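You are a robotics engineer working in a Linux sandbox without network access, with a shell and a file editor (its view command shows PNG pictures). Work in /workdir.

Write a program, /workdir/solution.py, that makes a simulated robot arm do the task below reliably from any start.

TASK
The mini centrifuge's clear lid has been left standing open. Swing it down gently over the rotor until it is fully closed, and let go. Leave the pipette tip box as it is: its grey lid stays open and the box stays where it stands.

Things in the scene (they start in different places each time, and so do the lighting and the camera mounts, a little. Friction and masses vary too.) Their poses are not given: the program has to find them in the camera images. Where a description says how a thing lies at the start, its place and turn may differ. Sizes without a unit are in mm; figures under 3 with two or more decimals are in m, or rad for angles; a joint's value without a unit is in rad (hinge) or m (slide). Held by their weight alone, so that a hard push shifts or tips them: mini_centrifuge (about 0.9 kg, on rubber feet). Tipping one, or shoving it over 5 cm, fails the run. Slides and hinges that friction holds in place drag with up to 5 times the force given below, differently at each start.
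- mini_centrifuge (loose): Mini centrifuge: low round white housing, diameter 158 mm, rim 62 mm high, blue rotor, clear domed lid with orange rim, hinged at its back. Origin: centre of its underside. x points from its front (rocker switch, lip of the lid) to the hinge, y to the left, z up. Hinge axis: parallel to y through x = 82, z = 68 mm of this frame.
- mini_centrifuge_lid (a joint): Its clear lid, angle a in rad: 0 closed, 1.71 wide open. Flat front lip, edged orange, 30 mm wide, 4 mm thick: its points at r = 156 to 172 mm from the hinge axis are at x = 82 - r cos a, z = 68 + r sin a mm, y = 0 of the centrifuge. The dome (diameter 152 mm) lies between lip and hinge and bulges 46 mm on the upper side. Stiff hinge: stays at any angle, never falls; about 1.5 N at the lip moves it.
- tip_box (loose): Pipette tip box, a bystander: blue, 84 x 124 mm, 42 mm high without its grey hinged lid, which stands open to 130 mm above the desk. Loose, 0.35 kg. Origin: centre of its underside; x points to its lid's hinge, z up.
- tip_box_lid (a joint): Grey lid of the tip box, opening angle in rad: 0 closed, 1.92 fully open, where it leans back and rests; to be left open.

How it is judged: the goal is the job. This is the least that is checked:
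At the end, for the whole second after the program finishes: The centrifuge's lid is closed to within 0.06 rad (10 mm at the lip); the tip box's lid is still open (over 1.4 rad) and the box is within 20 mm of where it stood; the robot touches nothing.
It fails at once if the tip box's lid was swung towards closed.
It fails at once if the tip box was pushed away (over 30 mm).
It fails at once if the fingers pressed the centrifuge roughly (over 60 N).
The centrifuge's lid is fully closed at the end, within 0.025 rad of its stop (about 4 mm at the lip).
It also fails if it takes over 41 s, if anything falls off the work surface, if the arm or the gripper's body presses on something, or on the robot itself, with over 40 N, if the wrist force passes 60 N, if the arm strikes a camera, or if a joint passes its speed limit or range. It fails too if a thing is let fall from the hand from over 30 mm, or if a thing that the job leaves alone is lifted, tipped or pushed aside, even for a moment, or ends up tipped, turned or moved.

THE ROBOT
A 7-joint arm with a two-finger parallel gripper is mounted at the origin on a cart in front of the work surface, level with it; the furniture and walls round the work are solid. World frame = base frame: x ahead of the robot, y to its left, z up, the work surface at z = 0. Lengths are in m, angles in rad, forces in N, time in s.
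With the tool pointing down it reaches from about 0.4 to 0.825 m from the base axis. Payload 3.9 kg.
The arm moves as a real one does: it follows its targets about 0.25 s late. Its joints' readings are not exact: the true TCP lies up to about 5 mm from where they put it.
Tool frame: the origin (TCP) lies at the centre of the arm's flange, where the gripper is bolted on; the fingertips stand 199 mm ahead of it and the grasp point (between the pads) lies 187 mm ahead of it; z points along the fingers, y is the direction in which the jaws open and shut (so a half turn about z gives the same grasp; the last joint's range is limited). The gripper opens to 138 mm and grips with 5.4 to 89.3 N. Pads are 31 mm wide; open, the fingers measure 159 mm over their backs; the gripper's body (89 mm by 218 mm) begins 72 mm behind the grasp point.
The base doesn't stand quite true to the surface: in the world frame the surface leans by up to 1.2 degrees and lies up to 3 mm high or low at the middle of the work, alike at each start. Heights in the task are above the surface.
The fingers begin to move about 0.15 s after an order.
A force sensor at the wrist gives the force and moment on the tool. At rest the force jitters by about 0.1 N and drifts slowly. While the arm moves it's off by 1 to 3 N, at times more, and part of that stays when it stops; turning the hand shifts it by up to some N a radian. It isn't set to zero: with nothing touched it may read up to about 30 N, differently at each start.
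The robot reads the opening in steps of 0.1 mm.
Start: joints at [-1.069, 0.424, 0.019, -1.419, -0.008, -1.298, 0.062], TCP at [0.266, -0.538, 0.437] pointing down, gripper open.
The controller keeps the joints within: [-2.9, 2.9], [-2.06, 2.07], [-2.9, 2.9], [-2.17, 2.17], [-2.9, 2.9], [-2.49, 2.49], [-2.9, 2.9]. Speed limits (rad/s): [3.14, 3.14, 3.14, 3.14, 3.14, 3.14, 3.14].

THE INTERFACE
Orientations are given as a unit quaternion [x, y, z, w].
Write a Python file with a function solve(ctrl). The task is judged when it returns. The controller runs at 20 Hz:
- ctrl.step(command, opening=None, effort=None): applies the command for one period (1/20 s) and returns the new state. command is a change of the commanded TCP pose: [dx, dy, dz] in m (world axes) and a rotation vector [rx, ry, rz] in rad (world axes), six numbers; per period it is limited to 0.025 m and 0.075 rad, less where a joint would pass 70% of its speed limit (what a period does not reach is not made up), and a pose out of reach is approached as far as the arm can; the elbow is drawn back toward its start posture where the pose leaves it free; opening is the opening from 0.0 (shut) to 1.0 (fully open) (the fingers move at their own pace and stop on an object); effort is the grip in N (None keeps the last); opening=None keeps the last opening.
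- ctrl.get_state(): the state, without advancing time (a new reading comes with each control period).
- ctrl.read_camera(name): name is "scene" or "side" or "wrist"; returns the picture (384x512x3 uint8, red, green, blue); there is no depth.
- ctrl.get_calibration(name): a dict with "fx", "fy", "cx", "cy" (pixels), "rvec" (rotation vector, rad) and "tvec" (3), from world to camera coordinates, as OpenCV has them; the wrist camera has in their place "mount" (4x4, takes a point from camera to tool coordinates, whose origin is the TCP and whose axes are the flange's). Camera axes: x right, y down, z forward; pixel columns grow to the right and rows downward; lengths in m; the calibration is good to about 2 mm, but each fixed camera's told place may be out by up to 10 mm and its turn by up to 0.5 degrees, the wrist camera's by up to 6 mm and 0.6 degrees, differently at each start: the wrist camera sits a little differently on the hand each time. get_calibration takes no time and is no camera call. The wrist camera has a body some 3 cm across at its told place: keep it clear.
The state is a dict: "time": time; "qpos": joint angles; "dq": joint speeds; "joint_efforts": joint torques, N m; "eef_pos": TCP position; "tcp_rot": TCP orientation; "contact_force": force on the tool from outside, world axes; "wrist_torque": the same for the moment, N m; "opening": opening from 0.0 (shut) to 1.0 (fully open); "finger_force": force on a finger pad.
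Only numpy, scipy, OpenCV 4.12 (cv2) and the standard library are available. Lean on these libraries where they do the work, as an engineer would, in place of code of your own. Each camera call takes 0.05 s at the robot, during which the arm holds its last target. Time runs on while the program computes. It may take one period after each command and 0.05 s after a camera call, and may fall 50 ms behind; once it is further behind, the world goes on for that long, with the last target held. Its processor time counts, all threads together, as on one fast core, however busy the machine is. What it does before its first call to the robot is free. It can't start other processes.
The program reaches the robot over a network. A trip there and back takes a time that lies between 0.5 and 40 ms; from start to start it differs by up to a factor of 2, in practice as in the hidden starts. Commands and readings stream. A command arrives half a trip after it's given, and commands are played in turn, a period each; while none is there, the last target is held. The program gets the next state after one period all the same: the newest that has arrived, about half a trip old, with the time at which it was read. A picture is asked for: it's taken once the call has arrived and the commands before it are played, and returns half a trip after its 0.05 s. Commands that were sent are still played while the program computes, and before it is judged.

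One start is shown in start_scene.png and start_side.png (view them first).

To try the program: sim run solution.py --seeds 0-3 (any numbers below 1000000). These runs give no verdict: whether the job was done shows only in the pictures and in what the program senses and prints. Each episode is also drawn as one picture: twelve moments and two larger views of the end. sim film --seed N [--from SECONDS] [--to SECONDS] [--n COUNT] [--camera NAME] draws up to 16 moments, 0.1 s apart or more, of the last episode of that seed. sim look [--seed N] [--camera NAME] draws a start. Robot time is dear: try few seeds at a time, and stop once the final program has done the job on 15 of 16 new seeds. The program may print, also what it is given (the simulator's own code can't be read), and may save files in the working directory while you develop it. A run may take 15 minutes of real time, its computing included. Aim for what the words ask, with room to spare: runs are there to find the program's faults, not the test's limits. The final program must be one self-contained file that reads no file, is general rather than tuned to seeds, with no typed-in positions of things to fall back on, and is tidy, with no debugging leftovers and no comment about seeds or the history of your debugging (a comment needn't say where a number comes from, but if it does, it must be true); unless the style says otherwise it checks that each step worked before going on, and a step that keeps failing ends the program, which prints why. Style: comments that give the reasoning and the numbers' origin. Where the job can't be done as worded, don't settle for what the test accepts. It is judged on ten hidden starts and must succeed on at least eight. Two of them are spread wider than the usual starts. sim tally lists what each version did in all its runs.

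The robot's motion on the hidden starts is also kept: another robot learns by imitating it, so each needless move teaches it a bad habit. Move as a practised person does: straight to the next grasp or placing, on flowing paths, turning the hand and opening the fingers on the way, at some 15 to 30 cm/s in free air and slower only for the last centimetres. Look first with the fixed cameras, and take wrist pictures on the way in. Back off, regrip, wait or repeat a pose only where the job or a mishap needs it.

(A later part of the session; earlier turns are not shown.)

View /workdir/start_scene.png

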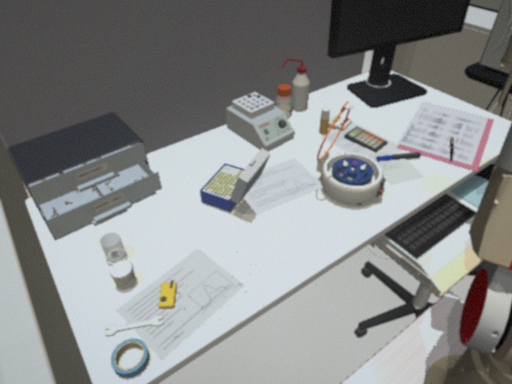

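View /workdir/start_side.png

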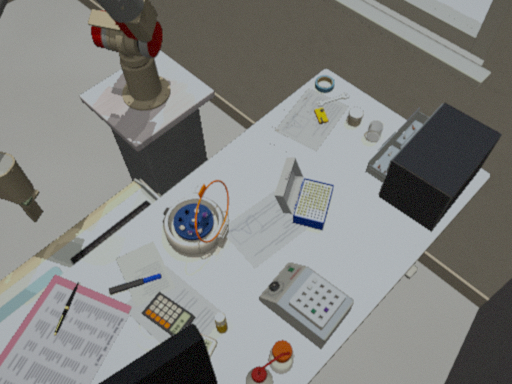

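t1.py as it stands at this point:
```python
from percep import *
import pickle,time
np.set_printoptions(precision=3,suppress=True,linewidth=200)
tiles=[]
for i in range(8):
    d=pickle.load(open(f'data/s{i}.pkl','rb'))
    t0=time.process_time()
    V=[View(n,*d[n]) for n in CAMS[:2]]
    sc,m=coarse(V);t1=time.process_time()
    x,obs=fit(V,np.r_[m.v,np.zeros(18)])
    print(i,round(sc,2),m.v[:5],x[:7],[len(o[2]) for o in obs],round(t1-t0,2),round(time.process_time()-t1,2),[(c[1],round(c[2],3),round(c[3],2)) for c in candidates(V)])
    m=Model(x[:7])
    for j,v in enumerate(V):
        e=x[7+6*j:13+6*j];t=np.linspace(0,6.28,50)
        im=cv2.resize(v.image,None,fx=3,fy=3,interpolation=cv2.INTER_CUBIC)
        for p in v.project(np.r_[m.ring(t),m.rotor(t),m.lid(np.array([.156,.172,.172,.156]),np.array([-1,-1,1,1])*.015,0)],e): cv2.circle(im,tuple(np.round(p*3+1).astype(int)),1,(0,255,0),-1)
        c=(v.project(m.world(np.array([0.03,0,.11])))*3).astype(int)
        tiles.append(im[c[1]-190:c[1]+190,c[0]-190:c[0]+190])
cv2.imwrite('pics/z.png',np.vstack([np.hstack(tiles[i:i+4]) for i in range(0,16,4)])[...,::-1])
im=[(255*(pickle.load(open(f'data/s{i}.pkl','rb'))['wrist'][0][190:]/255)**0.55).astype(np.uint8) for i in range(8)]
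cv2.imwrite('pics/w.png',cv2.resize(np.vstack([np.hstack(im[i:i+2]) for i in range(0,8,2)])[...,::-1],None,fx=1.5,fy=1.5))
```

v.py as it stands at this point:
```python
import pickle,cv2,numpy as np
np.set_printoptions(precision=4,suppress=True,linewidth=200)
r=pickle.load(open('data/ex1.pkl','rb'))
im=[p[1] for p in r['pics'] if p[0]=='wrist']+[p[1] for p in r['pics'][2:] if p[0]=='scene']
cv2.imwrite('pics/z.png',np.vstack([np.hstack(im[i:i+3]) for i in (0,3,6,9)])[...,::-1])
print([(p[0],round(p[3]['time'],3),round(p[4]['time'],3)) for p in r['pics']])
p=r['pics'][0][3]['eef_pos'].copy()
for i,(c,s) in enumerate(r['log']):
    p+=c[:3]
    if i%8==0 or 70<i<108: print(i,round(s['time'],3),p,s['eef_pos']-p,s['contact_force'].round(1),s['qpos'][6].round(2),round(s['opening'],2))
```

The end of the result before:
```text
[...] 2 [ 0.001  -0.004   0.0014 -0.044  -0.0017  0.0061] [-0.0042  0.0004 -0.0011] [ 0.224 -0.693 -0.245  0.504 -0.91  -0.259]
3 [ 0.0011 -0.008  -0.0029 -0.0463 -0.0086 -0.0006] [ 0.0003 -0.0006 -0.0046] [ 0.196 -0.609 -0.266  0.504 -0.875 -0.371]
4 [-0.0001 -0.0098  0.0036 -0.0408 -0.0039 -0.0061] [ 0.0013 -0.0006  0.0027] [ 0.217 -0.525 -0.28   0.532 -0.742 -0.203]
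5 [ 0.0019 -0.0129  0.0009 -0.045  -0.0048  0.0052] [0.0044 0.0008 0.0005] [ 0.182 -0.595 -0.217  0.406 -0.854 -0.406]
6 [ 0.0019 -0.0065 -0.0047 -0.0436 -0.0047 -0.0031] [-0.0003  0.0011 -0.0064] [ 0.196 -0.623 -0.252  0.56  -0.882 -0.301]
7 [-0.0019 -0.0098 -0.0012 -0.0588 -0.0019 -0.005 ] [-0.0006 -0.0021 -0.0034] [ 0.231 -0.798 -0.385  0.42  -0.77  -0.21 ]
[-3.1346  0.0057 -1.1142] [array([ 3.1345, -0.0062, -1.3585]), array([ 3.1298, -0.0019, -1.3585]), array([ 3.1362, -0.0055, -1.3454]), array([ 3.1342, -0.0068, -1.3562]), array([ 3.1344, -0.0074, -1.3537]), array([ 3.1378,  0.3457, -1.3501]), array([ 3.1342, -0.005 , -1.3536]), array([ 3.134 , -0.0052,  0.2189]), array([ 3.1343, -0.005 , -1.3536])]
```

```bash
cd /workdir; cat > solution.py <<'E'
"""Close the mini centrifuge's lid with one fingertip.

1. The fixed cameras find the blue rotor and the lid's orange ring, which give
   the centrifuge's pose and the lid's angle to about a centimetre.
2. The hand flies in one curve to just behind the lip. Wrist pictures taken on
   the way refine the pose relative to the fingers.
3. The rear fingertip swings the lip round the hinge until the wrist feels the
   stop; the hand lifts off and a last picture confirms that the lid is shut.

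The hand points straight down throughout. Its body then stays over 150 mm above
the desk, clear of the tip box's lid (130 mm) wherever the box stands.
Units: m, rad, N, s.
"""
import cv2
import numpy as np
from scipy.interpolate import BPoly
from scipy.ndimage import map_coordinates
from scipy.optimize import least_squares
from scipy.spatial.transform import Rotation

DT = 0.05
UP = np.array([0.0, 0.0, 1.0])

# From the task sheet.
HINGE = np.array([0.082, 0.0, 0.068])
LIP_END, LIP_HALF_THICK = 0.172, 0.002
TIP = np.array([0.0, 0.0, 0.199])
FULL_GAP = 0.138
START_TCP = np.array([0.266, -0.538, 0.437])

# Outlines as they appear in pictures, fitted to wrist views from several poses.
RING_RADIUS, RING_FROM_HINGE = 0.0743, 0.082
ROTOR_RADIUS, ROTOR_HEIGHT = 0.0519, 0.0573
PAD_Y, PAD_FAR_X, FINGER_NEAR_X = 0.0700, -0.0148, 0.0156

# The pad's lower edge pushes 5 mm inside the lip's end.
PUSH_RADIUS = 0.167
# The idle finger rides 45 mm ahead, clear of the lip and of the catch under it.
GAP = 0.045


class Failure(Exception):
    """A step did not work and the program has to end."""


def rot(rotvec):
    return cv2.Rodrigues(np.asarray(rotvec, float))[0]


def wrap(angle):
    return (angle + np.pi) % (2 * np.pi) - np.pi


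# ------------------------------------------------------------------- seeing

class Centrifuge:
    """Pose and lid angle: params = x, y, z, yaw, lid angle, lean about x and y."""

    def __init__(self, params):
        self.params = np.array(params, float)
        self.pos, self.yaw, self.angle = self.params[:3], self.params[3], self.params[4]
        self.R = rot([*self.params[5:7], 0]) @ rot([0, 0, self.yaw])

    def world(self, points):
        return points @ self.R.T + self.pos

    def on_lid(self, angle, r, y=0.0, above=0.0):
        """The lid's point r from the hinge, y along it and `above` its mid-plane."""
        s, c = np.sin(angle), np.cos(angle)
        local = np.broadcast_arrays(above * s - r * c, y, r * s + above * c)
        return self.world(HINGE + np.stack(local, -1))

    def ring(self, t):
        return self.on_lid(self.angle, RING_FROM_HINGE + RING_RADIUS * np.cos(t),
                           RING_RADIUS * np.sin(t))

    def rotor(self, t):
        return self.world(np.stack([ROTOR_RADIUS * np.cos(t), ROTOR_RADIUS * np.sin(t),
                                    np.full_like(t, ROTOR_HEIGHT)], -1))

    def push_point(self, angle):
        """Midpoint of the fingertips when the rear one holds the lid at `angle`."""
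        return self.on_lid(angle, PUSH_RADIUS, above=LIP_HALF_THICK) - self.R[:, 0] * GAP / 2


class View:
    """A picture and its camera; R and t take world points to camera axes."""

    def __init__(self, image, cal, R, t):
        self.R, self.t = R, t
        self.focal = np.array([cal["fx"], cal["fy"]])
        self.centre = np.array([cal["cx"], cal["cy"]])
        r, g, b = cv2.split(cv2.GaussianBlur(image.astype(np.float32), (0, 0), 0.6))
        # Colour differences stay near zero on the white desk, in light or shadow.
        self.orange, self.blue, self.grey = r - g, b - r, (r + g + b) / 3

    def project(self, points, error=None):
        """Pixels of points; `error` is a shift and turn of the camera, in its axes."""
        q = points @ self.R.T + self.t
        if error is not None:
            q = q @ rot(error[3:]).T + error[:3]
        return q[..., :2] / np.maximum(q[..., 2:], 1e-3) * self.focal + self.centre

    def on_plane(self, pixels, z):
        origin = -self.R.T @ self.t
        rays = np.c_[(pixels - self.centre) / self.focal, np.ones(len(pixels))] @ self.R
        return origin + rays * (z - origin[2]) / rays[:, 2:]


def sample(channel, pixels, outside=0.0):
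    return map_coordinates(channel, [pixels[..., 1], pixels[..., 0]], order=1, cval=outside)


def normals(tangents):
    return tangents[:, ::-1] * [1, -1] / (np.linalg.norm(tangents, axis=1)[:, None] + 1e-12)


def trace(channel, pixels, normal, reach, half_width, ridge=False):
    """Look up to `reach` px along each normal for a bright line or a falling edge.

    Returns where it lies, to a fraction of a pixel, and where one was found.
    """
    k = int(2 * half_width)
    s = np.arange(-2 * reach - k, 2 * reach + k + 1) / 2
    profile = sample(channel, pixels[:, None] + s[:, None] * normal[:, None], np.nan)
    in_picture = np.isfinite(profile).all(1)
    profile = np.nan_to_num(profile)
    before, here, after, s = profile[:, :-2 * k], profile[:, k:-k], profile[:, 2 * k:], s[k:-k]
    response = here - np.maximum(before, after) if ridge else before - after
    best = (response * (1 - 0.5 * (s / reach) ** 2)).argmax(1)  # nearer is likelier
    peak = response[np.arange(len(best)), best]
    weight = np.clip(response - peak[:, None] / 2, 0, None)
    weight *= abs(s - s[best, None]) <= half_width
    offset = weight @ s / (weight.sum(1) + 1e-9)
    # 10 grey levels: above the pictures' noise, below the ring's contrast in shadow.
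    return pixels + offset[:, None] * normal, in_picture & (peak > 10) & (abs(s[best]) < reach)


def trace_outlines(view, model, error, reach):
    """Points of ring and rotor near where `model` has them.

    Each entry is (outline, curve parameters, pixels, normals / scatter in px).
    """
    t = np.linspace(0.3, 2 * np.pi - 0.3, 60)  # the lip covers the ring round t = 0
    p = view.project(model.ring(t), error)
    n = normals(view.project(model.ring(t + 1e-3), error) - p)
    apart = np.linalg.norm(p[:, None] - p, axis=2)
    half_width = np.clip(apart.max() / 35, 3, 6)  # just wider than the ring's wire
    found, ok = trace(view.orange, p, n, reach, half_width, ridge=True)
    ring = (Centrifuge.ring, t[ok], found[ok], n[ok] / 0.6)

    t = np.linspace(0, 2 * np.pi, 40, endpoint=False)
    p = view.project(model.rotor(t), error)
    n = normals(p - view.project(model.rotor(t + 1e-3), error))  # outward, seen from above
    found, ok = trace(view.blue, p, n, reach, 1.5)
    return [ring, (Centrifuge.rotor, t[ok], found[ok], n[ok] / 1.0)]


def misfit(view, model, error, outlines, scale=1.0):
    """Cauchy-weighted distances to traced points, so clutter has little pull."""
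    e = np.concatenate([np.sum((view.project(curve(model, t), error) - found) * n, 1)
                        for curve, t, found, n in outlines]) / scale
    return np.sign(e) * np.sqrt(np.log1p(e * e))


def rotor_candidates(view):
    """Centres (x, y) of the blue patches that are round and about the rotor's size."""
    mask = (view.blue > 0.39 * (view.grey + 10)).astype(np.uint8)
    mask = cv2.morphologyEx(mask, cv2.MORPH_CLOSE, np.ones((5, 5), np.uint8))
    centres = []
    for contour in cv2.findContours(mask, cv2.RETR_EXTERNAL, cv2.CHAIN_APPROX_NONE)[0]:
        if cv2.contourArea(contour) < 150:
            continue
        hull = view.on_plane(cv2.convexHull(contour)[:, 0], ROTOR_HEIGHT)[:, :2]
        hull = hull.astype(np.float32)
        centre, radius = cv2.minEnclosingCircle(hull)
        fill = cv2.contourArea(hull) / (np.pi * radius ** 2)
        if 0.7 < radius / ROTOR_RADIUS < 1.4 and fill > 0.55:
            centres.append(np.array(centre))
    return centres


def search(views):
    """Try every yaw and lid angle at each rotor; keep the ring that is most orange."""
    t = np.linspace(0, 2 * np.pi, 40, endpoint=False)
    yaws, angles = np.arange(-np.pi, np.pi, 0.06), np.arange(0, 1.8, 0.05)
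    rings = np.array([Centrifuge([0, 0, 0, 0, a, 0, 0]).ring(t) for a in angles])
    rings = np.array([rings @ rot(yaw * UP).T for yaw in yaws])
    rotors, nearness = [rotor_candidates(view) for view in views], []
    for view in views:
        thin = cv2.morphologyEx(view.orange, cv2.MORPH_TOPHAT, np.ones((7, 7), np.uint8))
        other = ((thin < 14) | (view.orange < 10)).astype(np.uint8)
        nearness.append(np.exp(-(cv2.distanceTransform(other, cv2.DIST_L2, 3) / 2.5) ** 2))
    best_score, best = 0.45, None  # a ring in plain view of both cameras scores about 0.95
    for rotor in sum(rotors, []):
        # The cameras disagree by a centimetre or two, so each uses its own sighting.
        places = [next((c for c in seen if np.linalg.norm(c - rotor) < 0.05), rotor)
                  for seen in rotors]
        score = np.mean([sample(near, view.project(rings + [*place, 0])).mean(-1)
                         for view, near, place in zip(views, nearness, places)], 0)
        i, j = np.unravel_index(score.argmax(), score.shape)
        if score[i, j] > best_score:
            best_score = score[i, j]
            best = Centrifuge([*np.mean(places, 0), 0, yaws[i], angles[j], 0, 0])
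    return best


def locate(ctrl):
    """Find the centrifuge with the fixed cameras, fitting their mounting errors too."""
    for _ in range(3):
        views = []
        for name in ("scene", "side"):
            cal = ctrl.get_calibration(name)
            views.append(View(ctrl.read_camera(name), cal, rot(cal["rvec"]), np.ravel(cal["tvec"])))
        model = search(views)
        if model is not None:
            break
    else:
        raise Failure("the fixed cameras show no blue rotor with an orange ring")
    # Spreads are about half the task sheet's bounds on the desk and on the cameras.
    spread = np.r_[np.inf, np.inf, 0.003, np.inf, np.inf, 0.01, 0.01,
                   np.tile(np.repeat([0.005, 0.004], 3), 2)]
    x = np.r_[model.params, np.zeros(12)]

    def residuals(x):
        trial = Centrifuge(x[:7])
        return np.concatenate([x / spread] + [
            misfit(view, trial, error, found)
            for view, error, found in zip(views, x[7:].reshape(2, 6), outlines)])

    for reach in (5, 3):
        outlines = [trace_outlines(view, Centrifuge(x[:7]), error, reach)
                    for view, error in zip(views, x[7:].reshape(2, 6))]
        x = least_squares(residuals, x, x_scale="jac", max_nfev=10).x
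    return Centrifuge(x[:7])


def refine(views, prior):
    """Fit the centrifuge to wrist views, in rounds short enough for a control period.

    Yields None between rounds, then the model; None again if the ring did not match.
    """
    # Loose enough for the fixed cameras' error and the arm's own 5 mm.
    spread = np.array([0.01, 0.01, 0.01, 0.03, 0.04, 0.008, 0.008])
    mean = np.r_[prior.params[:5], 0, 0]
    model = prior

    def residuals(x):
        trial = Centrifuge(x)
        return np.concatenate([(x - mean) / spread] + [
            misfit(view, trial, None, found, scale) for view, found in zip(views, outlines)])

    for reach, scale in ((22, 8), (12, 4), (6, 2), (3, 1), (3, 1)):
        yield None
        outlines = [trace_outlines(view, model, None, reach) for view in views]
        model = Centrifuge(least_squares(residuals, model.params, x_scale="jac", max_nfev=5).x)
    on_ring = sum(np.sum(abs(misfit(view, model, None, found[:1])) < 1.4)  # within 1.5 px
                  for view, found in zip(views, outlines))
    yield model if on_ring >= 25 else None


class WristCamera:
    """The wrist camera, its mount corrected from a picture of the open fingers."""

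    def __init__(self, ctrl):
        self.ctrl, self.cal = ctrl, ctrl.get_calibration("wrist")
        told = np.linalg.inv(self.cal["mount"])
        view = View(ctrl.read_camera("wrist"), self.cal, told[:3, :3], told[:3, 3])
        # Three dark-on-bright edges of each fingertip, in tool axes.
        u, z = np.linspace(0.15, 0.85, 12)[:, None], TIP[2]
        points, along = [], []
        for side in (-1, 1):
            y = side * PAD_Y
            for a, b in np.array([([FINGER_NEAR_X, y, z], [PAD_FAR_X, y, z]),
                                  ([PAD_FAR_X, y, z], [PAD_FAR_X, y, z - 0.03]),
                                  ([FINGER_NEAR_X, side * 0.079, z],
                                   [FINGER_NEAR_X, side * 0.073, z])]):
                points.append(a + u * (b - a))
                along.append(np.tile(side * (b - a), (len(u), 1)))
        points, along = np.concatenate(points), np.concatenate(along)
        spread = np.repeat([0.004, 0.005], 3)  # the mount is good to 6 mm and 0.6 degrees

        def residuals(error):
            gaps = np.sum((view.project(points, error) - found) * n, 1)
            return np.r_[gaps[ok] / 0.7, error / spread]

        error = np.zeros(6)
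        for reach in (20, 6, 3):
            p = view.project(points, error)
            n = normals(view.project(points + 0.01 * along, error) - p)
            found, ok = trace(view.grey, p, n, reach, 1.5)
            error = least_squares(residuals, error, loss="soft_l1", x_scale="jac", max_nfev=30).x
        self.R = rot(error[3:]) @ view.R
        self.t = rot(error[3:]) @ view.t + error[:3]

    def look(self):
        before = self.ctrl.get_state()
        image = self.ctrl.read_camera("wrist")
        after = self.ctrl.get_state()
        # The arm may be moving; the picture dates from the start of the call's 0.05 s.
        back = DT / max(after["time"] - before["time"], DT)
        pos = after["eef_pos"] + back * (before["eef_pos"] - after["eef_pos"])
        turns = Rotation.from_quat([before["tcp_rot"], after["tcp_rot"]])
        R = self.R @ turns.mean([back, 1 - back]).as_matrix().T
        return View(image, self.cal, R, self.t - R @ pos)


# ------------------------------------------------------------------- moving
E
cp solution.py part1.py
cat > t3.py <<'E'
import part1 as S, pickle, numpy as np, time
from part1 import *
np.set_printoptions(precision=4,suppress=True,linewidth=200)
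class C:
    def __init__(s,d): s.d=d
    def read_camera(s,n): return s.d[n][0]
    def get_calibration(s,n): return s.d[n][1]
D=[pickle.load(open(f'data/s{i}.pkl','rb')) for i in range(8)]
cal=D[3]['wrist'][1];told=np.linalg.inv(cal['mount']);v=View(D[3]['wrist'][0],cal,told[:3,:3],told[:3,3]);e=np.array([0.0001,-0.0012,-0.0016,-0.0032,-0.006,-0.0022])
u=np.linspace(.15,.85,12)[:,None];z=.199
for s in (-1,1):
    y=s*PAD_Y
    for (a,b),ax in zip(np.array([([FINGER_NEAR_X,y,z],[PAD_FAR_X,y,z]),([PAD_FAR_X,y,z],[PAD_FAR_X,y,z-.03]),([FINGER_NEAR_X,s*.079,z],[FINGER_NEAR_X,s*.073,z])]),(1,0,0)):
        P=a+u*(b-a);p=v.project(P,e);n=normals(v.project(P+.01*s*(b-a),e)-p);f,ok=trace(v.grey,p,n,5,1.5)
        print(s,ax,a[ax]+np.sum((f-p)*n,1)/np.sum((v.project(P+np.eye(3)[ax]*1e-3,e)-p)*n,1)*1e-3)
for d in D:
    t=time.process_time();w=WristCamera(C(d));t1=time.process_time();m=locate(C(d))
    print(told[:3,:3].T@(w.R@TIP+w.t-told[:3,:3]@TIP-told[:3,3]),Rotation.from_matrix(w.R@told[:3,:3].T).as_rotvec(),m.params,round(t1-t,3),round(time.process_time()-t1,3))
E
python3 t3.py
```

```text
-1 1 [-0.0698 -0.0699 -0.0699 -0.0699 -0.0699 -0.0698 -0.0699 -0.0698 -0.0699 -0.0699 -0.0699 -0.0699]
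-1 0 [-0.0159 -0.016  -0.0159 -0.0159 -0.0159 -0.0159 -0.016  -0.016  -0.016  -0.016  -0.0159 -0.016 ]
-1 0 [0.0139 0.0139 0.0139 0.0139 0.0139 0.0139 0.0139 0.0139 0.0139 0.0139 0.0138 0.0138]
1 1 [0.0704 0.0701 0.0704 0.0704 0.0701 0.0703 0.0703 0.0701 0.0705 0.0702 0.0701 0.0705]
1 0 [-0.0152 -0.0152 -0.0152 -0.0152 -0.0153 -0.0154 -0.0152 -0.0152 -0.0152 -0.0152 -0.0153 -0.0153]
1 0 [0.0137 0.0137 0.0137 0.0137 0.0137 0.0137 0.0137 0.0137 0.0137 0.0137 0.0137 0.0137]
[-0.0041  0.0008 -0.0013] [-0.0224 -0.006  -0.0053] [ 0.5282  0.0542 -0.0001 -0.4626  1.0201 -0.0019  0.0047] 0.014 0.11
[-0.0034 -0.0049 -0.0003] [-0.0266 -0.0037 -0.0037] [ 0.615  -0.195  -0.0007  0.6617  1.0979 -0.0015 -0.0038] 0.014 0.112
[-0.0052  0.0004  0.0014] [-0.0231  0.0001  0.0056] [ 0.536   0.169  -0.0016 -0.1019  1.21    0.0038 -0.0028] 0.01 0.102
[-0.0007 -0.0007 -0.0021] [-0.0266 -0.005  -0.0015] [ 0.4804 -0.161  -0.0001  0.2075  1.4398 -0.0104 -0.0003] 0.012 0.1
[ 0.0004 -0.0008  0.0053] [-0.0197 -0.0008 -0.0075] [ 0.5899  0.0984  0.0015 -0.1843  1.4235  0.0012  0.0078] 0.011 0.094
[0.0035 0.0008 0.0031] [-0.0246 -0.0031  0.0051] [ 0.5161 -0.2863  0.0023 -0.5311  1.0847 -0.0045  0.0085] 0.011 0.101
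[-0.0012  0.001  -0.0039] [-0.0256 -0.0024 -0.0038] [ 0.5481  0.1766  0.001  -0.3032  1.0149 -0.0008 -0.0012] 0.011 0.095
[-0.0014 -0.0022 -0.0009] [-0.0307 -0.0012 -0.0049] [ 0.5445 -0.2316  0.0003 -0.8117  1.0262 -0.0023  0.0068] 0.011 0.1
```

```bash
cd /workdir; sed -i 's/0.0700, -0.0148, 0.0156/0.0700, -0.0156, 0.0138/' part1.py; python3 t3.py | tail -8 | cut -c1-55
cat > part2.py <<'E'

class Hand:
    """Commands the midpoint of the fingertips and the yaw of the upright hand."""

    def __init__(self, ctrl):
        self.ctrl, self.state = ctrl, ctrl.get_state()
        self.target = START_TCP - TIP
        self.yaw = Rotation.from_quat(self.state["tcp_rot"]).as_euler("xyz")[2]

    @property
    def tip(self):
        return self.state["eef_pos"] + Rotation.from_quat(self.state["tcp_rot"]).apply(TIP)

    def step(self, target, yaw=None, opening=None):
        yaw = self.yaw if yaw is None else yaw
        self.state = self.ctrl.step(np.r_[target - self.target, (yaw - self.yaw) * UP], opening, 60.0)
        self.target, self.yaw = np.array(target), yaw


def pace(path, limit, accel, v_start=0.0, v_end=0.0):
    ds = np.linalg.norm(np.diff(path, axis=0), axis=1)
    v = np.broadcast_to(limit, len(path)).astype(float)
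    v[0], v[-1] = v_start, v_end
    for i in range(len(ds)):
        v[i + 1] = min(v[i + 1], np.sqrt(v[i] ** 2 + 2 * accel * ds[i]))
    for i in reversed(range(len(ds))):
        v[i] = min(v[i], np.sqrt(v[i + 1] ** 2 + 2 * accel * ds[i]))
    t = np.r_[0, np.cumsum(2 * ds / (v[1:] + v[:-1]))]
    ticks = np.linspace(0, t[-1], int(np.ceil(t[-1] / DT)) + 1)[1:]
    return np.interp(ticks, t, np.linspace(0, 1, len(path)))


def approach(hand, camera, model):
    goal = model.push_point(model.angle + 0.06)
    turn = wrap(model.yaw - np.pi / 2 - hand.yaw)
    if abs(hand.state["qpos"][6] + np.arctan2(goal[1], goal[0]) - np.arctan2(hand.target[1], hand.target[0]) - turn) > 2.5:
        turn = wrap(turn + np.pi)
    start, yaw0 = hand.target, hand.yaw
    high = goal[2] + 0.055
    mid = (start + goal) / 2
    curve = BPoly(np.array([start, [*mid[:2], max(high, mid[2])], [*goal[:2], high], [*goal[:2], high], goal])[:, None], [0, 1])
    path = curve(np.linspace(0, 1, 200))
    left = np.linalg.norm(path - goal, axis=1)
    us = pace(path, np.clip(0.03 + 2.0 * left, 0, 0.28), 0.6, v_end=0.02)
    stations, views, fitting = [0.16, 0.09], [], None
    shift, wanted, final = np.zeros(4), np.zeros(4), model
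    for i, u in enumerate(us):
        k = min(1, (i + 1) / (0.75 * len(us)))
        k = k * k * (3 - 2 * k)
        shift += 0.4 * (wanted - shift)
        hand.step(curve(u) + shift[:3], yaw0 + turn * k + shift[3], GAP / FULL_GAP if not stations else None)
        if stations and np.linalg.norm((hand.tip - goal)[:2]) < stations[0]:
            stations.pop(0)
            views.append(camera.look())
            if not stations:
                fitting = refine(views, model)
        elif fitting is not None:
            better = next(fitting, None)
            if better is not None:
                final = better
                wanted = np.r_[final.push_point(final.angle + 0.06) - goal, final.yaw - model.yaw]
                print('refined', len(us) - i, wanted.round(4), final.params.round(4))
    return final


def solve(ctrl):
    model = locate(ctrl)
    camera = WristCamera(ctrl)
    hand = Hand(ctrl)
    model = approach(hand, camera, model)
    ctrl.note('model', model.params)
    angles = np.linspace(model.angle + 0.06, -0.05, 200)
    lim = np.minimum(np.clip(0.012 + 0.35 * (angles - 0.03), 0.012, 0.11), np.clip(0.04 + 0.3 * (model.angle - angles), 0.04, 1))
    us = pace(model.push_point(angles), lim, 0.3, 0.02, 0.012)
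    F = []
    for i, a in enumerate(angles[0] + us * (angles[-1] - angles[0])):
        hand.step(model.push_point(a))
        F.append(hand.state['contact_force'])
        if a < 0.05 and F[-1][2] - np.median(F[-14:-4], 0)[2] > 4 or np.linalg.norm(F[-1] - F[0]) > 25: break
    ctrl.note('stop', 0)
    p = hand.target
    for _ in range(8): hand.step(p)
    ctrl.read_camera('scene'); ctrl.read_camera('wrist')
    def go(q, n):
        p = hand.target
        for k in np.linspace(0, 1, n): hand.step(p + (q - p) * k * k * (3 - 2 * k))
    go(p + 0.03 * UP, 10)
    for dx in (0.003, 0.008, 0.018):
        go(np.r_[(p + model.R[:, 0] * dx)[:2], hand.target[2]], 10)
        f0 = hand.state['contact_force']
        while np.linalg.norm(hand.state['contact_force'] - f0) < 3 and hand.target[2] > p[2] - .004: hand.step(hand.target - 0.001 * UP)
        print('dome', dx, ((hand.tip - model.push_point(0.)) @ model.R).round(4), ((hand.state['contact_force'] - f0) @ model.R).round(1))
        go(hand.target + 0.025 * UP, 4)
        go(hand.target, 6)
    go(p + 0.08 * UP, 14); go(hand.target, 8)
    for n in ('scene', 'side', 'wrist'): ctrl.read_camera(n)
E
cat > dev.py <<'E'

_solve = solve
def solve(ctrl):
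    import pickle, os
    rec={'pics':[],'log':[],'notes':[]}
    class W:
        get_state=staticmethod(ctrl.get_state); get_calibration=staticmethod(ctrl.get_calibration)
        def step(s,c,*a,**k):
            st=ctrl.step(c,*a,**k); rec['log'].append((np.array(c),st)); return st
        def read_camera(s,n):
            s0=ctrl.get_state(); im=ctrl.read_camera(n); rec['pics'].append((n,im,ctrl.get_calibration(n),s0,ctrl.get_state())); return im
        def note(s,k,v): rec['notes'].append((k,len(rec['log']),v))
    try: _solve(W())
    finally:
        n=0
        while os.path.exists('/workdir/data/r%d.pkl'%n): n+=1
        pickle.dump(rec,open('/workdir/data/r%d.pkl'%n,'wb')); print('record',n)
E
cat > an.py <<'E'
import sys,pickle
from part1 import *
np.set_printoptions(precision=1,suppress=True,linewidth=200)
r=pickle.load(open(f'data/r{sys.argv[1]}.pkl','rb'));N={k:(i,v) for k,i,v in r['notes'][::-1]}
m=Centrifuge(N['model'][1]);i0=N['model'][0];i1=N['stop'][0];f0=np.mean([s['contact_force'] for c,s in r['log'][i0-2:i0+4]],0)
p=START_TCP-TIP
def pol(p):
    q=(p-m.pos)@m.R+[GAP/2,0,0]-HINGE;return '%6.3f r%6.1f y%5.1f'%(np.arctan2(q[2],-q[0])-.012,1e3*np.hypot(q[0],q[2]),1e3*q[1]),np.arctan2(q[2],-q[0])
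for i,(c,s) in enumerate(r['log']):
    p=p+c[:3]
    if i0-8<i<i1+10 and (i%2==0 or i>i1-8):
        t,a=pol(s['eef_pos']+Rotation.from_quat(s['tcp_rot']).apply(TIP));f=(s['contact_force']-f0)@m.R
        print(i,'%.2f'%s['time'],pol(p)[0],'|',t,f,'Ft %.1f Fr %.1f'%(f[0]*np.sin(a)+f[2]*np.cos(a),-f[0]*np.cos(a)+f[2]*np.sin(a)),'%.1f %.1f'%(s['opening']*138,s['finger_force']),'STOP'*(i==i1-1))
im=[p[1] for p in r['pics'][3:]];im+=[im[0]*0]*(-len(im)%3)
cv2.imwrite('pics/z.png',np.vstack([np.hstack(im[i:i+3]) for i in range(0,len(im),3)])[...,::-1])
E
cat part1.py part2.py dev.py > run.py; sim run run.py --seeds 3; python3 an.py 0
```

View /workdir/pics/z.png

```text
[-0.0025  0.0008 -0.0008] [ 0.0004 -0.008  -0.0052] [ 0
[-0.0018 -0.0049  0.0002] [-0.0004 -0.0054 -0.004 ] [ 0
[-0.0036  0.0003  0.0019] [-0.0001 -0.0013  0.0054] [ 0
[ 0.001  -0.0007 -0.0017] [ 0.     -0.0069 -0.0015] [ 0
[ 0.0019 -0.0009  0.0058] [ 0.0018 -0.0016 -0.0079] [ 0
[0.0051 0.0008 0.0035] [ 0.0016 -0.0038  0.005 ] [ 0.51
[ 0.0004  0.001  -0.0035] [ 0.0005 -0.0038 -0.0039] [ 0
[ 0.0003 -0.0022 -0.0006] [-0.0008 -0.0017 -0.0053] [ 0
seed 3: ran (16.72 s, 0.13 s of it while the program computed)
  peaks (forces smoothed over 0.04 s; joint_speed as a share of its limit): {'wrist_N': 26.36, 'joint_speed': 0.23}
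  printed:
    refined 14 [-0.0006 -0.0004  0.0013  0.0067] [ 0.4775 -0.1574  0.0015  0.2142  1.4394  0.008   0.0103]
    dome 0.003 [ 0.0018  0.0008 -0.0009] [-3.2  1.3 10.4]
    dome 0.008 [ 0.009  -0.0014  0.0129] [-1.  -0.1  6.4]
    dome 0.018 [ 0.0167 -0.0011  0.0271] [-0.7 -1.   3.1]
    record 0
seed 3 drawn, picture: /workdir/pics/film_10_3.png
1 run
50 2.99  1.502 r 176.3 y  0.0 |  1.516 r 194.6 y -2.6 [ 1.4 -0.3  1. ] Ft 1.5 Fr 1.0 45.3 0.0 
52 3.09  1.501 r 171.9 y  0.0 |  1.517 r 187.3 y -0.7 [-0.9  0.5 -0.3] Ft -0.9 Fr -0.2 45.0 0.0 
54 3.19  1.500 r 168.4 y  0.0 |  1.511 r 181.0 y -0.8 [-0.1  0.2 -0.2] Ft -0.1 Fr -0.2 45.0 0.0 
56 3.29  1.491 r 167.0 y  0.0 |  1.506 r 175.8 y -1.2 [ 0.1  0.1 -0.1] Ft 0.1 Fr -0.1 45.0 0.0 
58 3.39  1.468 r 167.0 y  0.0 |  1.501 r 171.7 y -1.5 [-0.  -0.2 -0.1] Ft -0.0 Fr -0.1 45.0 0.0 
60 3.49  1.444 r 167.0 y  0.0 |  1.490 r 169.2 y -1.4 [ 0.4 -0.   1. ] Ft 0.4 Fr 1.0 45.0 0.0 
62 3.59  1.419 r 167.0 y  0.0 |  1.473 r 166.3 y -0.9 [0.1 0.6 0.6] Ft 0.2 Fr 0.6 45.0 0.0 
64 3.69  1.389 r 167.0 y -0.0 |  1.452 r 164.0 y -0.5 [ 0.5  0.3 -0.3] Ft 0.5 Fr -0.3 45.0 0.0 
66 3.79  1.353 r 167.0 y -0.0 |  1.432 r 164.5 y -0.4 [ 3.   0.5 -0.7] Ft 2.9 Fr -1.1 45.0 0.8 
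68 3.89  1.311 r 167.0 y  0.0 |  1.415 r 166.0 y  0.0 [ 3.4 -0.6  2.4] Ft 3.7 Fr 1.9 45.0 1.6 
70 3.99  1.260 r 167.0 y -0.0 |  1.387 r 167.2 y  0.5 [ 4.5 -1.4  4. ] Ft 5.1 Fr 3.2 45.0 1.8 
72 4.09  1.199 r 167.0 y -0.0 |  1.340 r 167.3 y  0.4 [ 3.3 -1.3  4.1] Ft 4.1 Fr 3.3 45.0 1.9 
74 4.19  1.134 r 167.0 y -0.0 |  1.288 r 167.1 y  0.3 [ 4.1 -1.2  2.9] Ft 4.8 Fr 1.7 45.0 1.8 
76 4.29  1.068 r 167.0 y  0.0 |  1.231 r 166.9 y  0.3 [ 4.1 -1.7  3.8] Ft 5.1 Fr 2.3 45.0 1.8 
78 4.39  1.003 r 167.0 y  0.0 |  1.167 r 166.8 y  0.1 [ 2.6 -1.4  3.3] Ft 3.7 Fr 2.0 45.0 1.8 
80 4.49  0.938 r 167.0 y -0.0 |  1.103 r 166.7 y  0.0 [ 3.  -0.6  3.5] Ft 4.2 Fr 1.8 45.0 1.8 
82 4.59  0.873 r 167.0 y -0.0 |  1.038 r 166.6 y -0.1 [ 3.5 -1.5  3.7] Ft 4.9 Fr 1.5 45.0 1.8 
84 4.69  0.807 r 167.0 y  0.0 |  0.973 r 166.6 y -0.2 [ 3.2 -1.4  3.5] Ft 4.6 Fr 1.2 45.0 1.8 
86 4.79  0.742 r 167.0 y  0.0 |  0.907 r 166.6 y -0.3 [ 3.  -1.5  2.7] Ft 4.1 Fr 0.3 45.0 1.8 
88 4.89  0.677 r 167.0 y -0.0 |  0.842 r 166.5 y -0.4 [ 2.8 -0.1  2.7] Ft 3.9 Fr 0.3 45.0 1.8 
90 4.99  0.612 r 167.0 y -0.0 |  0.777 r 166.5 y -0.6 [ 2.1 -1.3  2.6] Ft 3.3 Fr 0.3 45.0 1.8 
92 5.09  0.546 r 167.0 y  0.0 |  0.711 r 166.5 y -0.7 [ 2.6 -2.1  3.1] Ft 4.0 Fr 0.1 45.0 1.7 
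94 5.19  0.481 r 167.0 y  0.0 |  0.646 r 166.6 y -0.8 [ 2.7 -1.1  3.5] Ft 4.4 Fr 0.0 45.0 1.7 
96 5.29  0.416 r 167.0 y -0.0 |  0.583 r 166.9 y -1.0 [ 3.1 -1.5  2.3] Ft 3.6 Fr -1.3 45.0 1.7 
98 5.39  0.351 r 167.0 y  0.0 |  0.526 r 167.4 y -1.1 [ 2.6 -1.4  3.8] Ft 4.6 Fr -0.3 45.0 1.7 
100 5.49  0.286 r 167.0 y -0.0 |  0.464 r 166.8 y -1.1 [ 3.2 -2.7  2.6] Ft 3.8 Fr -1.6 45.0 1.7 
102 5.59  0.232 r 167.0 y  0.0 |  0.396 r 166.3 y -0.9 [ 3.  -2.4  2.7] Ft 3.7 Fr -1.7 45.0 1.7 
104 5.69  0.188 r 167.0 y -0.0 |  0.330 r 166.0 y -0.5 [ 2.6 -2.2  3.7] Ft 4.3 Fr -1.2 45.0 1.7 
106 5.79  0.152 r 167.0 y  0.0 |  0.271 r 165.9 y -0.2 [ 3.  -2.7  2.4] Ft 3.2 Fr -2.2 45.0 1.7 
108 5.89  0.122 r 167.0 y  0.0 |  0.221 r 165.9 y -0.1 [ 2.7 -1.6  3.1] Ft 3.6 Fr -2.0 45.0 1.7 
110 5.99  0.099 r 167.0 y  0.0 |  0.179 r 166.2 y  0.0 [ 2.8 -1.4  3.4] Ft 3.8 Fr -2.1 45.0 1.7 
112 6.09  0.079 r 167.0 y  0.0 |  0.144 r 166.4 y  0.5 [ 3.4 -0.9  3.1] Ft 3.6 Fr -2.9 45.0 1.6 
114 6.19  0.064 r 167.0 y  0.0 |  0.117 r 166.4 y  0.5 [ 3.5 -1.5  3.5] Ft 3.9 Fr -3.0 45.0 1.6 
116 6.29  0.051 r 167.0 y  0.0 |  0.095 r 166.4 y  0.4 [ 3.5 -1.   3.5] Ft 3.8 Fr -3.1 45.0 1.6 
118 6.39  0.041 r 167.0 y  0.0 |  0.077 r 166.4 y  0.4 [ 3.7 -0.9  3. ] Ft 3.3 Fr -3.4 45.0 1.6 
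120 6.49  0.032 r 167.0 y  0.0 |  0.062 r 166.4 y  0.3 [ 3.4 -1.3  3.5] Ft 3.8 Fr -3.2 45.0 1.6 
122 6.59  0.025 r 167.0 y -0.0 |  0.049 r 166.7 y  0.5 [ 3.1 -0.6  4.1] Ft 4.3 Fr -2.9 45.0 1.6 
124 6.69  0.018 r 167.0 y  0.0 |  0.039 r 166.8 y  0.5 [ 3.  -0.3  3.7] Ft 3.8 Fr -2.8 45.0 1.6 
126 6.79  0.010 r 167.0 y -0.0 |  0.031 r 166.8 y  0.5 [ 3.  -0.7  3.4] Ft 3.6 Fr -2.8 45.0 1.6 
128 6.89  0.003 r 167.0 y  0.0 |  0.023 r 166.8 y  0.5 [ 2.7 -0.8  3.2] Ft 3.3 Fr -2.6 45.0 1.6 
130 6.99 -0.004 r 167.0 y -0.0 |  0.016 r 166.8 y  0.4 [ 2.8 -0.9  3.4] Ft 3.5 Fr -2.8 45.0 1.6 
131 7.04 -0.007 r 167.0 y  0.0 |  0.012 r 166.8 y  0.4 [ 2.4 -1.2  3.6] Ft 3.7 Fr -2.3 45.0 1.6 
132 7.09 -0.011 r 167.0 y  0.0 |  0.008 r 166.8 y  0.4 [ 2.8 -1.   3.8] Ft 3.9 Fr -2.7 45.0 1.6 
133 7.14 -0.014 r 167.0 y -0.0 |  0.005 r 166.8 y  0.4 [ 2.7 -1.   3.2] Ft 3.2 Fr -2.6 45.0 1.6 
134 7.19 -0.018 r 167.0 y  0.0 |  0.001 r 166.7 y  0.4 [ 2.5 -0.9  3.6] Ft 3.6 Fr -2.4 45.0 1.6 
135 7.24 -0.022 r 167.0 y -0.0 | -0.002 r 166.8 y  0.4 [ 3.  -0.9  3.4] Ft 3.5 Fr -2.9 45.0 1.6 
136 7.29 -0.025 r 167.0 y  0.0 | -0.006 r 166.8 y  0.4 [ 1.8 -0.5  6.2] Ft 6.2 Fr -1.7 45.0 3.3 
137 7.34 -0.029 r 167.0 y -0.0 | -0.007 r 166.8 y  0.3 [ 0.8  0.4 10.5] Ft 10.5 Fr -0.8 45.0 5.0 STOP
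138 7.39 -0.029 r 167.0 y -0.0 | -0.008 r 166.9 y  0.3 [-0.6  1.  14.3] Ft 14.3 Fr 0.7 45.0 7.0 
139 7.44 -0.029 r 167.0 y -0.0 | -0.010 r 167.4 y  0.3 [-1.3  0.9 15.5] Ft 15.5 Fr 1.3 45.0 7.6 
140 7.49 -0.029 r 167.0 y -0.0 | -0.012 r 168.3 y  0.3 [-0.9  0.8 15.7] Ft 15.7 Fr 0.9 45.0 7.7 
141 7.54 -0.029 r 167.0 y -0.0 | -0.014 r 169.1 y  0.3 [-0.6  1.  15.4] Ft 15.4 Fr 0.5 45.0 7.6 
142 7.59 -0.029 r 167.0 y -0.0 | -0.016 r 169.9 y  0.2 [-0.7  1.1 15.3] Ft 15.4 Fr 0.6 45.0 7.5 
143 7.64 -0.029 r 167.0 y -0.0 | -0.017 r 170.3 y  0.2 [-1.6  1.1 16.3] Ft 16.3 Fr 1.5 45.0 8.1 
144 7.69 -0.029 r 167.0 y -0.0 | -0.017 r 170.2 y  0.2 [-1.3  1.5 17.4] Ft 17.4 Fr 1.2 45.0 8.6 
145 7.74 -0.029 r 167.0 y -0.0 | -0.018 r 170.2 y  0.2 [-1.4  1.4 17.8] Ft 17.9 Fr 1.3 45.0 8.7 
146 7.92 -0.029 r 167.0 y -0.0 | -0.018 r 170.4 y  0.2 [-1.7  1.5 18.1] Ft 18.1 Fr 1.6 45.0 8.9 
147 7.97 -0.023 r 167.0 y  0.0 | -0.018 r 170.5 y  0.2 [-1.6  1.5 18.1] Ft 18.1 Fr 1.4 45.0 8.9
```

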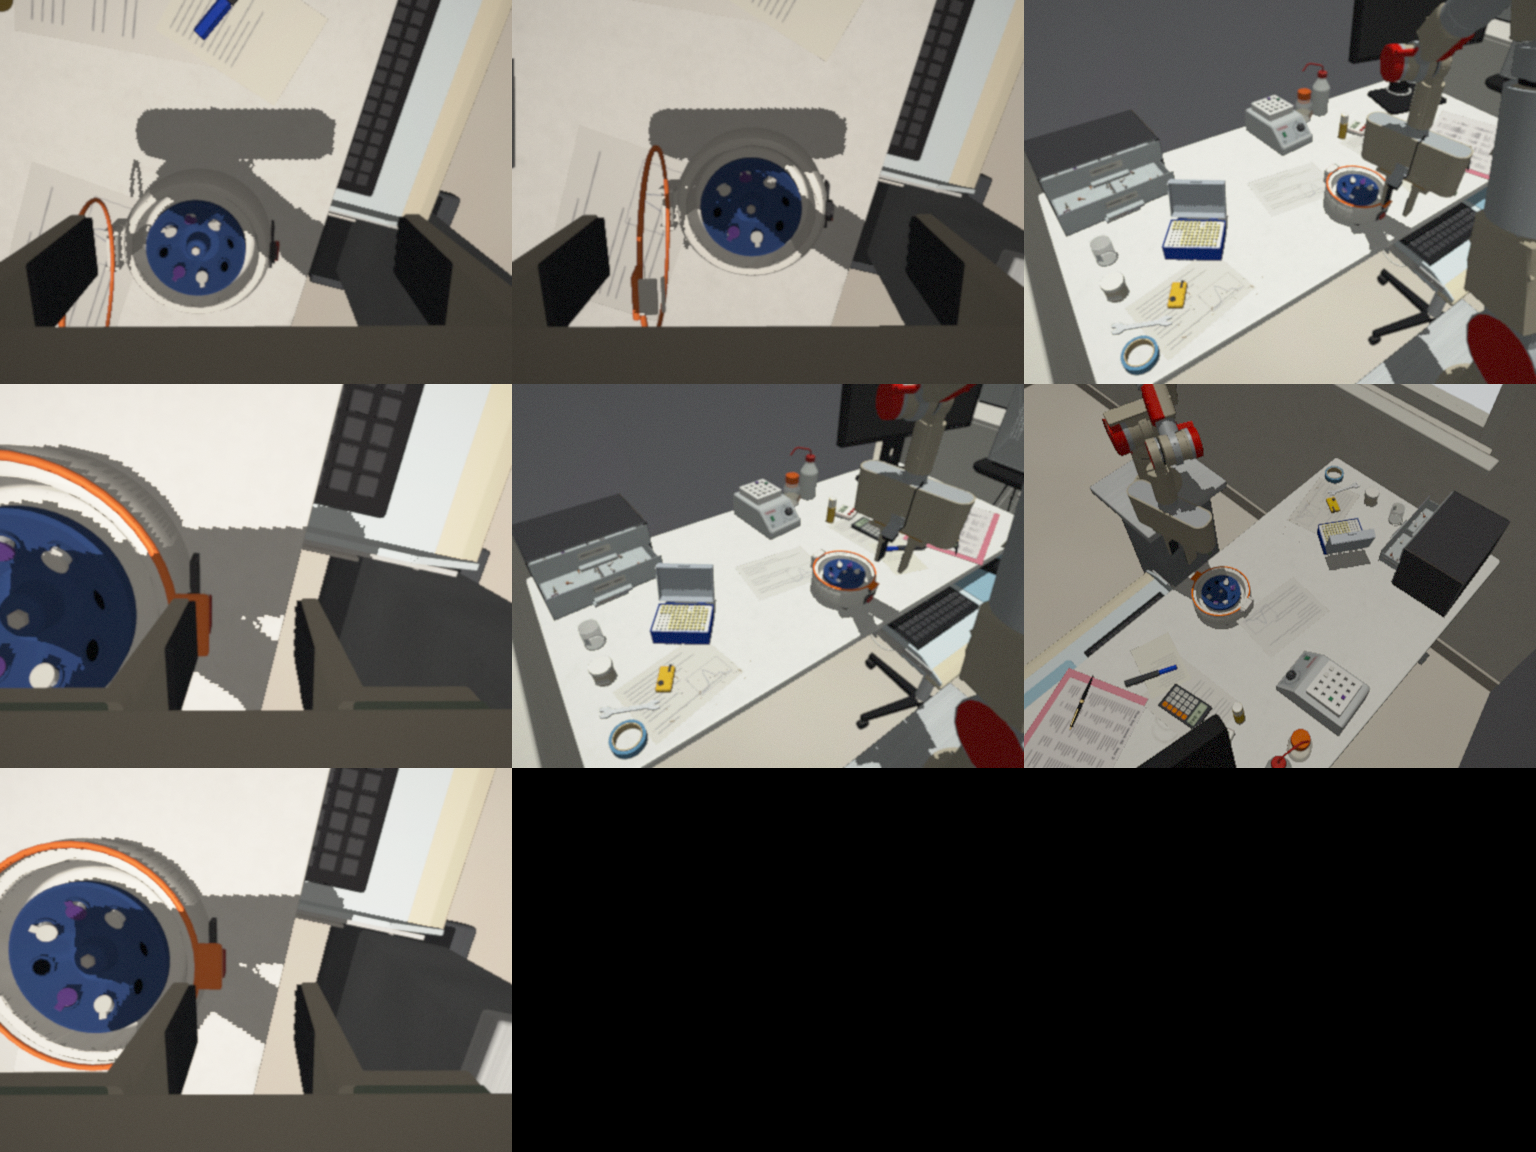

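```bash
cd /workdir; sim film --seed 3 --from 3.3 --to 7.8 --n 12 --camera scene; cp $(ls -t pics/film* | head -1) pics/f.png; python3 -c "import cv2;print(cv2.imread('pics/f.png').shape)"
```

View /workdir/pics/f.png

```text
picture: /workdir/pics/part_0_3.png
(1125, 1200, 3)
```

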